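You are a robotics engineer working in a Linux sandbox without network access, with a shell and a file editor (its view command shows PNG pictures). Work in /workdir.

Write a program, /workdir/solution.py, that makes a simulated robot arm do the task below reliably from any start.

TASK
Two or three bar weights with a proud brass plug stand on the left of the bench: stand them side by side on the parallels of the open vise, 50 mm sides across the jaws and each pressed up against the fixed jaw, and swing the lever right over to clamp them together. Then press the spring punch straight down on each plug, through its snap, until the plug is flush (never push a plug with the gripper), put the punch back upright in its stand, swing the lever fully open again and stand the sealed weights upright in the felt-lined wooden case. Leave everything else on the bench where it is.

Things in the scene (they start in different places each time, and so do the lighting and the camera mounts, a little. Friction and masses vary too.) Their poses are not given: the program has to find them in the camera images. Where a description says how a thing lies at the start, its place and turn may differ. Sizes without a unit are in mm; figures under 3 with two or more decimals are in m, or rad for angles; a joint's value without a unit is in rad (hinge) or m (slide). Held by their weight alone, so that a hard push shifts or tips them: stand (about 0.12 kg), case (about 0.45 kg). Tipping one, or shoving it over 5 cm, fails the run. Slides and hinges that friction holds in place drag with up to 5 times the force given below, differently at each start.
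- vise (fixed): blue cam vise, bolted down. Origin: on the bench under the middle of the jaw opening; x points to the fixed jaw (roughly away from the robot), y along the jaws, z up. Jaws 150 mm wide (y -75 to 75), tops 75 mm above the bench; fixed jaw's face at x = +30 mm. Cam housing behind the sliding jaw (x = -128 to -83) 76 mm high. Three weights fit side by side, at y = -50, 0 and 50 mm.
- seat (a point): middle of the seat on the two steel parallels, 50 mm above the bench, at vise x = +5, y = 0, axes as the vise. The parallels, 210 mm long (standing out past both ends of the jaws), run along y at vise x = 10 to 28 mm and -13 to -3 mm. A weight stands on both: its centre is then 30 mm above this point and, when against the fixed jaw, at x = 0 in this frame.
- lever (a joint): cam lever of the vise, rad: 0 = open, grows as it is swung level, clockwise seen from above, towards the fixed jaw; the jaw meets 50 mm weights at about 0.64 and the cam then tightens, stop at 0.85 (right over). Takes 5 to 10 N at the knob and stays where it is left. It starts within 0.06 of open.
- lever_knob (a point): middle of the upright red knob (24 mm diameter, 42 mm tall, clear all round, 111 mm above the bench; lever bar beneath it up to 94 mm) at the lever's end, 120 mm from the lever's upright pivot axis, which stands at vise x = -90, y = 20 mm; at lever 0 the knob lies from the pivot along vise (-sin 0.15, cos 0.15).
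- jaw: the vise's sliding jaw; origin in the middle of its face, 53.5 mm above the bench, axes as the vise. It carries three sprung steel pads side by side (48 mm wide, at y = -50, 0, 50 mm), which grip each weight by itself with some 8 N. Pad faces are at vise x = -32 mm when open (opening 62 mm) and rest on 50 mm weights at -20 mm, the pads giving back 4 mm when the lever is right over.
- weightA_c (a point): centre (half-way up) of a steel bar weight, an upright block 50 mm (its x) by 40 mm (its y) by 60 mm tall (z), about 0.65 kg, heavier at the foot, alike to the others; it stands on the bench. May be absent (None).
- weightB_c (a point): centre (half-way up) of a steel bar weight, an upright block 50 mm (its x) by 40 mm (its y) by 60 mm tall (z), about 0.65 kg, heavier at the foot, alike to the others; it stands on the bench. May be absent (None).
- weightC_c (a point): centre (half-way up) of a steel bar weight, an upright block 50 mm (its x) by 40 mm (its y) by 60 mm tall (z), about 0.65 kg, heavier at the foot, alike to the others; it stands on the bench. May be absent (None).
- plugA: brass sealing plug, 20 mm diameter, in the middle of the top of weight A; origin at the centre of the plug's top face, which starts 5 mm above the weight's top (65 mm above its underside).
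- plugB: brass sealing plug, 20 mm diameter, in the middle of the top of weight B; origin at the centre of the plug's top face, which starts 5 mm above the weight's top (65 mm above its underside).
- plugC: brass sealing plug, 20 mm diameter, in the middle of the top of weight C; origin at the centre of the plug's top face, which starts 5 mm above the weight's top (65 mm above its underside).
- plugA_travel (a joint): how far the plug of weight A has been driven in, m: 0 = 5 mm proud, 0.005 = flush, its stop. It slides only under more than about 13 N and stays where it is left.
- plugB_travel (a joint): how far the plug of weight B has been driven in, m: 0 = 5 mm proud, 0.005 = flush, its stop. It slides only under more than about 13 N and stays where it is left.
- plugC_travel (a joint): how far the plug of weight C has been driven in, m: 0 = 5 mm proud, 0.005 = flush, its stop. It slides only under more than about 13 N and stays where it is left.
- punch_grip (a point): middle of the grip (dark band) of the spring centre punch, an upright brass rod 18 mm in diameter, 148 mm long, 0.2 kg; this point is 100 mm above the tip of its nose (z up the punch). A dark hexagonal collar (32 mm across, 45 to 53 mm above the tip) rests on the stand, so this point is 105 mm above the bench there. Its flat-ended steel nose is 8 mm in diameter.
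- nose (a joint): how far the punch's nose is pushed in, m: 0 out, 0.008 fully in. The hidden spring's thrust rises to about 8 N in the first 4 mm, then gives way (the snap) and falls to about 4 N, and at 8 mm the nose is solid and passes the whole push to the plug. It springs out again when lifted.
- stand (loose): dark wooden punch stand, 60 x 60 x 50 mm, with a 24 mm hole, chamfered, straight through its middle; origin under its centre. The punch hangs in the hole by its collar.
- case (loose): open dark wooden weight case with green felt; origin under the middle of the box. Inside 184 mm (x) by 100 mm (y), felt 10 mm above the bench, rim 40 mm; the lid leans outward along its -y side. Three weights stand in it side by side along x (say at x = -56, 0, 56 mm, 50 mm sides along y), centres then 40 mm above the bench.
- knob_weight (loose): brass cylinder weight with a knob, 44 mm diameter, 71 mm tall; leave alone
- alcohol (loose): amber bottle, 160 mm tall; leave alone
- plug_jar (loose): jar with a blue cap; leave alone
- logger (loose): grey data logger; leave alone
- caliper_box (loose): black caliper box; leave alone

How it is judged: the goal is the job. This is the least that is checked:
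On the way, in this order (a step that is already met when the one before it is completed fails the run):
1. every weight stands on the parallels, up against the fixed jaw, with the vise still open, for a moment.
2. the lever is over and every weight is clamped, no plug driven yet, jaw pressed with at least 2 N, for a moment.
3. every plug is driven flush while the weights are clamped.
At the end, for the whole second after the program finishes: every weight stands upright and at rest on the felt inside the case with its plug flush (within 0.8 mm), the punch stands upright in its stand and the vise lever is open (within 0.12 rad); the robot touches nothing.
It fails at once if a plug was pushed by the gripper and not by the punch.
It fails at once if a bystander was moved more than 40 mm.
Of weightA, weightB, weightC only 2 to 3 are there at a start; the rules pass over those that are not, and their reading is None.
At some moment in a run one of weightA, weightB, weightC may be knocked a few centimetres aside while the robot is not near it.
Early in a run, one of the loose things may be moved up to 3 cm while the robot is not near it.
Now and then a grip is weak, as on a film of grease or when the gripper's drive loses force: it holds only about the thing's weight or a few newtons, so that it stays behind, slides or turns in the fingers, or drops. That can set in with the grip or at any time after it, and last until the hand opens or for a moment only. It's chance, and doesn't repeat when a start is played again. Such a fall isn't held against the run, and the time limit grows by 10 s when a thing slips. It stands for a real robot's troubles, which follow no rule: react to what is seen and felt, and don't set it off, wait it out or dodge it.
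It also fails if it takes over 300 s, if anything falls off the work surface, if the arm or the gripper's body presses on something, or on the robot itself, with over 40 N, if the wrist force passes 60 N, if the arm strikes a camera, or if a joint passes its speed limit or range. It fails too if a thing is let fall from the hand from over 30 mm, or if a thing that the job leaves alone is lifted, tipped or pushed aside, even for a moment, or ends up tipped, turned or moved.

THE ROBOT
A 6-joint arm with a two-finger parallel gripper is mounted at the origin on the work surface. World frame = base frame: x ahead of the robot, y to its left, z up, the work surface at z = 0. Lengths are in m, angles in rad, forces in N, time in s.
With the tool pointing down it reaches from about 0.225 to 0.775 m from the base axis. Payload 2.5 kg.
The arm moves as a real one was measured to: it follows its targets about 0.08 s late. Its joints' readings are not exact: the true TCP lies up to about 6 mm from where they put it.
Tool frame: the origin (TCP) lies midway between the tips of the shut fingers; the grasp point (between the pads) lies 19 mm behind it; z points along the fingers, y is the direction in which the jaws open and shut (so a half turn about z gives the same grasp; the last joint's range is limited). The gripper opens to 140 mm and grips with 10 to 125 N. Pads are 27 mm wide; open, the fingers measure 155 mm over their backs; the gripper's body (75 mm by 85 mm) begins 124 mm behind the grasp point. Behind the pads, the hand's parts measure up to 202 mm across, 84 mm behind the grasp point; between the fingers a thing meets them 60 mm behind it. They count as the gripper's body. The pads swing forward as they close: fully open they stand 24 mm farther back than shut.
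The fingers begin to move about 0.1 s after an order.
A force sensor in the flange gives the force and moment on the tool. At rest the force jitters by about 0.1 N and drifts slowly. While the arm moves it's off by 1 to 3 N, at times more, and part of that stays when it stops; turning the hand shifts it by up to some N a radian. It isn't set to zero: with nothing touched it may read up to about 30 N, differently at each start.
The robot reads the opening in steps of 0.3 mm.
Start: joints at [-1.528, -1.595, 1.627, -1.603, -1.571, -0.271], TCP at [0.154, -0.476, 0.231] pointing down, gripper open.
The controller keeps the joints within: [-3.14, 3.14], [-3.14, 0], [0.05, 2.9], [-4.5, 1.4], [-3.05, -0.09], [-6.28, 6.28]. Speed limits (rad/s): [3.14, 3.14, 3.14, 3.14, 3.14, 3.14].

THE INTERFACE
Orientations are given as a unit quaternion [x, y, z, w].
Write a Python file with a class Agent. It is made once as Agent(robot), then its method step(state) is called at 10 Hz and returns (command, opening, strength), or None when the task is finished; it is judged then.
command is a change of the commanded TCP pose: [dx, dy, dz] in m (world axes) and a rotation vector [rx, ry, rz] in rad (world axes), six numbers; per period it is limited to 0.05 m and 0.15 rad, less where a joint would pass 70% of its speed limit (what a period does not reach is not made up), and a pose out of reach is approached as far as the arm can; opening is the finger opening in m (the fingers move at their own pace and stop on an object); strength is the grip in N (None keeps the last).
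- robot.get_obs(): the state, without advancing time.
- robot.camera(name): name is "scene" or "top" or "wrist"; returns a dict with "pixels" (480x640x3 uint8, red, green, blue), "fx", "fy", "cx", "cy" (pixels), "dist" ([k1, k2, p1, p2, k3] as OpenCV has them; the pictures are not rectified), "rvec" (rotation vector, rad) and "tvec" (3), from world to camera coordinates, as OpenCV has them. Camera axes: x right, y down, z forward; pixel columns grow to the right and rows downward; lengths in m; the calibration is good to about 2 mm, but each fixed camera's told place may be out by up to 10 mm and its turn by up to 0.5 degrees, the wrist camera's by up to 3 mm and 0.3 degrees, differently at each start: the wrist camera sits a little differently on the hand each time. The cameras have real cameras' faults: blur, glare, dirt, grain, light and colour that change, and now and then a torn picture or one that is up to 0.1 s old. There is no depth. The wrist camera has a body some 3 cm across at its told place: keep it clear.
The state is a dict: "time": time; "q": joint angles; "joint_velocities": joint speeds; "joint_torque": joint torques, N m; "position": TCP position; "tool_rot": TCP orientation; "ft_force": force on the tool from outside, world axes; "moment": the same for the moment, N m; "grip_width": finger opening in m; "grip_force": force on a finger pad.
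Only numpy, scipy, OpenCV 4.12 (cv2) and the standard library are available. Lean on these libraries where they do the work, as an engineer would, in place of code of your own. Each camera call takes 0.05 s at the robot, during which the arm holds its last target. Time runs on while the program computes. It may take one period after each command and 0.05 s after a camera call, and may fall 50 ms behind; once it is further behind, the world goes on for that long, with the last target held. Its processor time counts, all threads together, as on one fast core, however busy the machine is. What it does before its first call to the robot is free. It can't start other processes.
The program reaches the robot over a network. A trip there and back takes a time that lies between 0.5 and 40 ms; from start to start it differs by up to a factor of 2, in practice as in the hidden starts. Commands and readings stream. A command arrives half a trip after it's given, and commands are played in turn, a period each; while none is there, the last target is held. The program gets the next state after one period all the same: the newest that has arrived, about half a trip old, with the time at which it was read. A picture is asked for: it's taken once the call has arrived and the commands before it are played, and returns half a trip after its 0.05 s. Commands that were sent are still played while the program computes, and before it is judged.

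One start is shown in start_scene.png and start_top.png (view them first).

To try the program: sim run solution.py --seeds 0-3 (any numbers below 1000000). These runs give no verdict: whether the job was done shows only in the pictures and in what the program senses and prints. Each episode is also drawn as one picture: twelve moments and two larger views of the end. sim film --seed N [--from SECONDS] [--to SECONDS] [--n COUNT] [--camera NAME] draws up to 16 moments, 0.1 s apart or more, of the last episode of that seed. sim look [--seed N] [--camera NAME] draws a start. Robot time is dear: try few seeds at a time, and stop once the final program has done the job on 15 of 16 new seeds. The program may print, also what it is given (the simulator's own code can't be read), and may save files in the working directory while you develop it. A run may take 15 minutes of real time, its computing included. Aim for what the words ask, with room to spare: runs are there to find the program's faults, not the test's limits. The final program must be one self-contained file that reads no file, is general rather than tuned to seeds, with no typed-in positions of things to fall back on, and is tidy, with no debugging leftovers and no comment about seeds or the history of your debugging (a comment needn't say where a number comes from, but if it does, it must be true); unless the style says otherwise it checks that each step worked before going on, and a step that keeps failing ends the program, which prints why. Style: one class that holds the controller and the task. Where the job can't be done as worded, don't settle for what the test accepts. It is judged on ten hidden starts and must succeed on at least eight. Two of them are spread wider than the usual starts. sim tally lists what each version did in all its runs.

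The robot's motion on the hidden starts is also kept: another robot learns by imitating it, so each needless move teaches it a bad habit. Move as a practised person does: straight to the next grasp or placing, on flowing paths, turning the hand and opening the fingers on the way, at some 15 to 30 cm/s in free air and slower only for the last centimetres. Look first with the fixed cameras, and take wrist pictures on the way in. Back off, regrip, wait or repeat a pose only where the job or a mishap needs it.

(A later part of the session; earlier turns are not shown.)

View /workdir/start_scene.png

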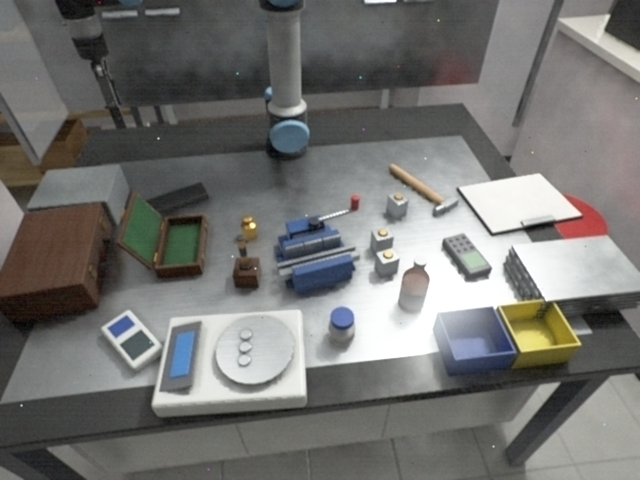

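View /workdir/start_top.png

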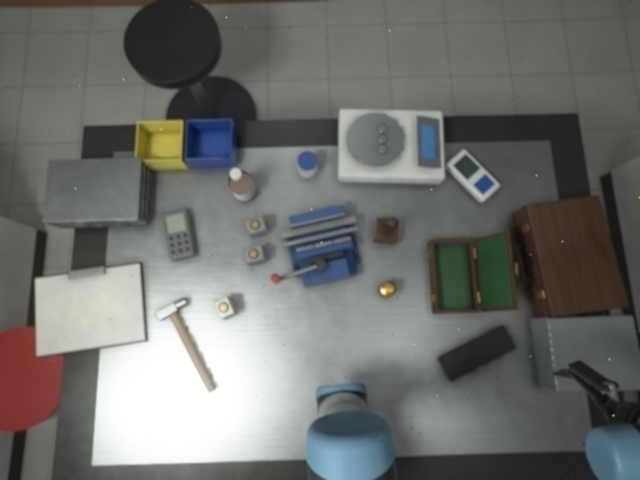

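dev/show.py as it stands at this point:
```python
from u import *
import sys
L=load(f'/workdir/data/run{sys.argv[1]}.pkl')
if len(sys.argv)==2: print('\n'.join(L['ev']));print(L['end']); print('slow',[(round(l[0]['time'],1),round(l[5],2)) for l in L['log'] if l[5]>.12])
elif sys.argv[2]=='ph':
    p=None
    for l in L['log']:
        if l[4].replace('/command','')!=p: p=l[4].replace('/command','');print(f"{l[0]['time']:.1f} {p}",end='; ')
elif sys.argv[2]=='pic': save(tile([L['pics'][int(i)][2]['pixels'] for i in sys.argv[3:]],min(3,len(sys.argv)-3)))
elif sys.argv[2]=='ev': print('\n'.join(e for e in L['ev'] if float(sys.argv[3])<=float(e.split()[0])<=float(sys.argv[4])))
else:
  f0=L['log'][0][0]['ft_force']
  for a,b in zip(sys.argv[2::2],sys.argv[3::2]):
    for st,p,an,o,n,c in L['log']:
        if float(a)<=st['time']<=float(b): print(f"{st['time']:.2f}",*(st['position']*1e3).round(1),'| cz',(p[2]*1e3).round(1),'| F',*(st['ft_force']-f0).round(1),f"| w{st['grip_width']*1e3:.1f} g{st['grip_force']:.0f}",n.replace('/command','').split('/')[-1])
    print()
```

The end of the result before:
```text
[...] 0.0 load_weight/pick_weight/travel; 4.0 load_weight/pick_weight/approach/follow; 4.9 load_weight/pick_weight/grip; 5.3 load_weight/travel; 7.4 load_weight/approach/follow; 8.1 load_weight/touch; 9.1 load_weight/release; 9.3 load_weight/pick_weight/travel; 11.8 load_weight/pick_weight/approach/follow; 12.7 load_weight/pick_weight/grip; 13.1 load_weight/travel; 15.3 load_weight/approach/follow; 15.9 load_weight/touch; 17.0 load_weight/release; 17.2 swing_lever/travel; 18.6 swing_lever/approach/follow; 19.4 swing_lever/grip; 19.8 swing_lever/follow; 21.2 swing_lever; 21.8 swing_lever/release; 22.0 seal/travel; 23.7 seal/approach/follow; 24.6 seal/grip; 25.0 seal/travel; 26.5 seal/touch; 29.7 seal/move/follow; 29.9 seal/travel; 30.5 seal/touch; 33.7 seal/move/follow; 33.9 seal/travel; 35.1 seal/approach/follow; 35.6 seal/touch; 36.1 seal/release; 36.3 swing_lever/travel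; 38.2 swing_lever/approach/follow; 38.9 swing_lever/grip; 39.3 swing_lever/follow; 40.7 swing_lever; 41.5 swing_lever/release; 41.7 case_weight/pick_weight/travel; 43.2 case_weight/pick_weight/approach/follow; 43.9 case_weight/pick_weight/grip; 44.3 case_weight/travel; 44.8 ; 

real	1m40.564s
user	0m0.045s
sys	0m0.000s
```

```bash
cd /workdir/dev; python3 show.py 0 4.8 5.8 8 9.5 19.7 22.1 26.4 30 35.5 36.4 39.2 41.7 44.1 45
```

View /workdir/pics/film_43_5.png

```text
4.83 516.8 243.2 43.2 | cz 31.0 | F -2.0 -0.5 -1.6 | w73.9 g0 follow
4.92 516.6 243.2 34.4 | cz 31.0 | F -1.4 -0.6 -1.3 | w73.9 g0 grip
5.03 516.7 243.2 31.2 | cz 31.0 | F -0.6 -0.1 0.1 | w73.9 g0 grip
5.12 516.9 243.3 30.9 | cz 31.0 | F -0.2 -0.4 0.6 | w55.9 g0 grip
5.22 517.2 243.3 31.3 | cz 31.0 | F -0.6 -0.8 4.2 | w47.8 g63 grip
5.33 517.2 243.3 31.3 | cz 34.5 | F -0.3 -0.9 4.5 | w47.8 g63 travel
5.49 516.7 243.2 31.6 | cz 44.9 | F -0.8 -1.7 -6.6 | w47.8 g62 travel
5.59 516.2 243.1 35.4 | cz 62.4 | F 0.3 -1.5 -8.1 | w47.8 g62 travel
5.69 516.2 243.1 46.3 | cz 86.5 | F -0.4 -1.5 -7.2 | w47.8 g62 travel
5.79 516.4 242.6 64.2 | cz 112.6 | F -1.2 -1.3 -7.0 | w47.8 g62 travel

8.06 579.2 -116.9 89.8 | cz 86.0 | F 1.7 0.3 -6.4 | w47.8 g62 touch
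8.16 579.5 -116.9 85.7 | cz 86.0 | F 0.9 0.1 -5.9 | w47.8 g62 touch
8.26 580.9 -117.1 85.4 | cz 86.0 | F 1.3 0.6 -5.5 | w47.8 g62 touch
8.36 582.5 -117.2 85.4 | cz 86.0 | F 1.7 -0.1 -5.2 | w47.8 g62 touch
8.46 583.6 -117.3 85.3 | cz 86.0 | F -4.7 0.8 -4.9 | w47.8 g62 touch
8.56 583.6 -117.3 84.9 | cz 84.5 | F -4.5 0.8 -5.5 | w47.8 g62 touch
8.66 583.3 -117.3 85.0 | cz 83.0 | F 0.9 0.1 -4.9 | w47.8 g62 touch
8.76 583.2 -117.3 83.8 | cz 81.5 | F 1.4 -0.3 -5.0 | w47.8 g62 touch
8.86 583.2 -117.3 82.3 | cz 80.0 | F 0.9 -0.6 -5.3 | w47.8 g62 touch
8.96 583.3 -117.5 81.4 | cz 81.4 | F -6.3 1.0 13.6 | w47.8 g63 touch
9.06 583.4 -117.5 81.4 | cz 81.4 | F -7.5 1.6 14.6 | w47.8 g64 release
9.16 583.3 -117.4 81.5 | cz 81.4 | F -2.6 0.9 3.5 | w47.8 g63 release
9.26 583.5 -117.5 81.4 | cz 84.7 | F 1.5 -0.2 0.8 | w63.1 g0 travel
9.36 583.4 -117.4 82.0 | cz 94.6 | F 1.8 0.3 0.5 | w63.9 g0 travel
9.46 583.3 -117.4 86.1 | cz 110.7 | F 0.8 0.4 -1.5 | w63.9 g0 travel

19.76 488.7 81.1 104.1 | cz 104.0 | F -0.6 -0.3 3.4 | w22.0 g40 follow
19.86 488.9 81.2 104.1 | cz 104.0 | F -5.5 -0.4 6.7 | w22.0 g40 follow
19.96 491.3 81.2 104.1 | cz 104.0 | F -6.1 -1.0 4.1 | w22.0 g40 follow
20.06 496.5 81.3 104.1 | cz 104.0 | F -7.0 -0.2 3.6 | w22.0 g40 follow
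20.16 504.0 81.0 104.1 | cz 104.0 | F -5.5 -0.8 4.5 | w22.0 g40 follow
20.26 511.9 80.1 104.1 | cz 104.0 | F -5.3 -1.2 5.9 | w22.0 g40 follow
20.36 519.8 78.7 104.1 | cz 104.0 | F -5.5 -2.2 5.7 | w22.0 g40 follow
20.46 527.5 76.8 104.1 | cz 104.0 | F -6.0 -1.5 5.5 | w22.0 g40 follow
20.56 535.0 74.3 104.1 | cz 104.0 | F -6.6 -1.9 7.9 | w22.0 g40 follow
20.66 542.3 71.4 104.1 | cz 104.0 | F -8.0 -3.2 7.6 | w22.0 g40 follow
20.76 549.5 68.0 104.1 | cz 104.0 | F -8.1 -4.0 6.3 | w22.0 g40 follow
20.86 556.4 64.1 104.1 | cz 104.0 | F -8.9 -3.4 9.0 | w22.0 g40 follow
20.96 562.9 59.7 104.1 | cz 104.0 | F -11.0 -4.8 11.7 | w22.2 g40 follow
21.06 568.9 55.2 104.1 | cz 104.0 | F -12.3 -5.1 11.6 | w22.2 g40 follow
21.16 573.3 51.6 104.2 | cz 104.0 | F -13.1 -5.6 13.4 | w22.2 g41 swing_lever
21.26 575.2 49.8 104.1 | cz 104.0 | F -13.6 -4.6 14.1 | w22.2 g41 swing_lever
21.36 576.0 49.0 104.2 | cz 104.0 | F -14.1 -4.3 13.6 | w22.2 g41 swing_lever
21.46 576.7 48.4 104.2 | cz 104.0 | F -14.4 -4.7 13.1 | w22.2 g41 swing_lever
21.56 577.4 47.7 104.1 | cz 104.0 | F -15.5 -4.9 13.2 | w22.2 g41 swing_lever
21.66 578.1 47.1 104.2 | cz 104.0 | F -15.4 -5.8 13.3 | w22.2 g41 swing_lever
21.76 578.4 46.7 104.1 | cz 104.0 | F -21.5 -1.2 17.3 | w22.2 g41 release
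21.86 578.5 46.7 104.1 | cz 104.0 | F -25.3 1.0 19.8 | w22.2 g42 release
21.96 580.5 46.5 104.2 | cz 107.4 | F 3.2 -1.2 0.3 | w37.5 g0 travel
22.06 580.6 46.4 104.6 | cz 117.7 | F 2.8 -1.2 -0.5 | w38.4 g0 travel

26.43 572.0 -122.8 211.2 | cz 204.0 | F 2.9 -0.2 -3.0 | w15.8 g97 travel
26.52 581.0 -118.5 207.6 | cz 203.2 | F 2.6 1.3 -2.4 | w15.8 g97 touch
26.62 583.1 -117.4 203.9 | cz 202.4 | F 1.2 0.3 -3.2 | w15.8 g97 touch
26.73 583.4 -117.3 202.8 | cz 201.6 | F 0.7 -0.5 -1.8 | w15.8 g97 touch
26.82 583.4 -117.4 202.1 | cz 200.8 | F 0.5 -0.3 -1.5 | w15.8 g97 touch
26.93 583.4 -117.4 201.3 | cz 200.0 | F 1.1 0.7 -1.6 | w15.8 g97 touch
27.02 583.4 -117.4 200.5 | cz 199.2 | F 1.7 -0.0 -2.2 | w15.8 g97 touch
27.12 583.4 -117.4 199.7 | cz 198.4 | F 1.9 -0.4 -1.9 | w15.8 g97 touch
27.23 583.4 -117.4 198.9 | cz 197.6 | F 1.4 0.0 -1.7 | w15.8 g97 touch
27.32 583.4 -117.4 198.1 | cz 196.8 | F 1.0 -0.2 -2.0 | w15.8 g97 touch
27.43 583.4 -117.4 197.3 | cz 196.0 | F 1.2 0.1 -2.0 | w15.8 g97 touch
27.52 583.4 -117.4 196.5 | cz 195.2 | F 1.0 0.0 -1.7 | w15.8 g97 touch
27.62 583.5 -117.5 195.9 | cz 194.4 | F 0.9 -0.2 0.7 | w15.8 g97 touch
27.73 583.5 -117.4 195.1 | cz 193.6 | F 0.8 0.2 1.2 | w15.8 g97 touch
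27.82 583.5 -117.5 194.5 | cz 192.8 | F 0.1 0.1 3.1 | w15.8 g98 touch
27.93 583.6 -117.5 193.9 | cz 192.0 | F -0.0 0.5 5.0 | w15.8 g98 touch
28.02 583.6 -117.5 193.2 | cz 191.2 | F -0.4 0.2 6.8 | w15.8 g98 touch
28.12 583.6 -117.5 192.5 | cz 190.4 | F -0.9 0.2 7.0 | w15.8 g98 touch
28.23 583.6 -117.5 191.7 | cz 189.6 | F -0.2 0.4 7.1 | w15.8 g98 touch
28.32 583.6 -117.5 190.9 | cz 188.8 | F -0.0 0.4 6.2 | w15.8 g98 touch
28.43 583.6 -117.5 190.0 | cz 188.0 | F 0.2 0.0 6.2 | w15.8 g98 touch
28.52 583.6 -117.5 189.1 | cz 187.2 | F -0.2 0.1 5.2 | w15.8 g98 touch
28.62 583.6 -117.5 188.2 | cz 186.4 | F -0.1 0.2 3.5 | w15.8 g98 touch
28.73 583.7 -117.6 187.9 | cz 185.6 | F -1.7 1.0 12.8 | w15.8 g98 touch
28.82 583.7 -117.6 187.3 | cz 184.8 | F -1.6 0.3 12.1 | w15.8 g98 touch
28.93 583.7 -117.6 186.5 | cz 184.0 | F -1.8 0.4 11.9 | w15.8 g98 touch
29.02 583.7 -117.6 185.7 | cz 183.2 | F -1.8 1.0 11.7 | w15.8 g98 touch
29.12 583.7 -117.6 184.9 | cz 182.4 | F -1.5 1.0 11.5 | w15.8 g98 touch
29.23 583.8 -117.6 184.1 | cz 181.6 | F -0.9 1.0 12.2 | w15.8 g98 touch
29.32 583.8 -117.6 183.3 | cz 180.8 | F -1.3 1.0 12.4 | w15.8 g98 touch
29.43 583.9 -117.6 182.8 | cz 180.0 | F -3.1 1.0 18.5 | w15.8 g99 touch
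29.52 584.1 -117.7 182.6 | cz 179.2 | F -3.0 1.2 24.6 | w15.8 g99 touch
29.62 584.3 -117.8 182.4 | cz 182.4 | F -5.1 1.8 31.6 | w15.8 g100 touch
29.73 584.2 -117.8 182.6 | cz 187.2 | F -4.3 0.5 23.8 | w15.8 g100 follow
29.82 583.8 -117.5 183.8 | cz 196.0 | F 0.9 -0.9 1.5 | w15.8 g98 follow
29.93 583.7 -117.5 188.8 | cz 205.7 | F 1.4 -1.1 3.5 | w15.8 g98 travel

35.52 416.3 -193.9 106.3 | cz 90.0 | F 1.6 -0.6 -3.2 | w15.8 g97 follow
35.62 416.1 -193.8 95.0 | cz 88.5 | F 0.5 -0.4 -3.3 | w15.8 g97 touch
35.73 416.2 -193.8 90.0 | cz 87.0 | F 1.2 0.3 -1.5 | w15.8 g97 touch
35.83 416.3 -193.9 88.2 | cz 85.5 | F 1.2 -0.7 -2.3 | w15.8 g97 touch
35.92 416.3 -194.0 86.7 | cz 84.0 | F 1.3 0.1 -2.0 | w15.8 g97 touch
36.02 416.8 -194.4 85.9 | cz 85.9 | F -1.1 2.5 18.5 | w15.8 g99 touch
36.12 417.2 -194.7 85.9 | cz 85.9 | F -0.3 2.3 17.4 | w15.8 g99 release
36.23 416.8 -194.3 86.1 | cz 85.9 | F 2.4 -0.2 1.8 | w15.8 g98 release
36.33 416.5 -194.1 85.9 | cz 89.3 | F 1.7 0.6 0.7 | w31.1 g0 travel

39.29 578.5 47.2 104.1 | cz 104.0 | F -1.9 1.3 5.2 | w22.2 g40 follow
39.39 578.4 47.4 104.2 | cz 104.0 | F 2.8 -1.6 2.8 | w22.0 g40 follow
39.49 576.9 48.7 104.1 | cz 104.0 | F 4.9 -1.9 0.5 | w22.0 g39 follow
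39.59 573.0 52.2 104.1 | cz 104.0 | F 7.9 0.5 -0.6 | w22.0 g39 follow
39.69 567.2 57.0 104.1 | cz 104.0 | F 8.0 2.6 -1.5 | w22.0 g39 follow
39.79 560.8 61.6 104.2 | cz 104.0 | F 9.2 3.0 -3.3 | w22.0 g39 follow
39.89 554.0 65.9 104.1 | cz 104.0 | F 11.0 4.4 -4.4 | w22.0 g39 follow
39.99 547.0 69.6 104.1 | cz 104.0 | F 10.8 6.3 -3.4 | w22.0 g39 follow
40.09 539.7 72.9 104.1 | cz 104.0 | F 11.7 6.7 -5.8 | w22.0 g39 follow
40.19 532.2 75.7 104.1 | cz 104.0 | F 11.4 9.6 -5.9 | w22.0 g39 follow
40.29 524.5 77.9 104.1 | cz 104.0 | F 11.0 9.8 -6.1 | w22.0 g39 follow
40.39 516.7 79.7 104.1 | cz 104.0 | F 9.7 11.0 -5.1 | w22.0 g39 follow
40.49 508.8 80.8 104.1 | cz 104.0 | F 9.9 12.7 -5.6 | w22.0 g39 follow
40.59 501.2 81.4 104.1 | cz 104.0 | F 8.6 12.9 -4.3 | w22.0 g39 follow
40.69 495.4 81.6 104.1 | cz 104.0 | F 8.0 14.2 -4.1 | w22.0 g39 swing_lever
40.79 492.8 81.6 104.1 | cz 104.0 | F 7.2 13.2 -3.7 | w22.0 g39 swing_lever
40.89 491.6 81.5 104.1 | cz 104.0 | F 6.9 13.5 -2.4 | w22.0 g39 swing_lever
40.99 490.6 81.5 104.1 | cz 104.0 | F 8.0 13.0 -3.4 | w22.0 g39 swing_lever
41.09 489.7 81.5 104.1 | cz 104.0 | F 7.2 14.2 -2.4 | w22.0 g39 swing_lever
41.19 488.7 81.4 104.1 | cz 104.0 | F 8.1 14.4 -3.1 | w22.0 g39 swing_lever
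41.29 487.8 81.3 104.1 | cz 104.0 | F 7.8 14.2 -3.3 | w22.0 g39 swing_lever
41.39 487.2 81.3 104.2 | cz 104.0 | F 16.0 15.2 -8.9 | w22.0 g39 swing_lever
41.49 487.0 81.2 104.3 | cz 104.0 | F 24.9 16.1 -15.6 | w22.0 g39 release
41.59 486.9 81.2 104.3 | cz 104.0 | F 31.5 16.4 -20.7 | w22.0 g39 release
41.69 484.6 79.5 103.9 | cz 107.2 | F 0.7 -0.5 -0.1 | w37.3 g0 travel

44.16 583.4 -117.6 81.3 | cz 81.0 | F -5.6 0.7 8.7 | w48.1 g62 grip
44.26 583.5 -117.5 81.3 | cz 84.4 | F -1.3 0.3 4.1 | w48.1 g62 travel
44.36 583.5 -117.4 81.6 | cz 94.4 | F 0.7 -0.8 -2.1 | w49.2 g20 travel
44.46 583.5 -117.3 85.6 | cz 110.2 | F 0.0 -0.1 -2.5 | w49.5 g14 travel
44.56 583.5 -117.4 95.9 | cz 121.8 | F 1.2 -0.0 -2.3 | w49.5 g11 travel
44.66 583.6 -117.5 110.4 | cz 129.1 | F -0.6 -0.1 -1.3 | w49.2 g9 travel
44.76 583.6 -118.8 122.0 | cz 129.1 | F 2.7 -0.3 0.0 | w32.0 g0
```

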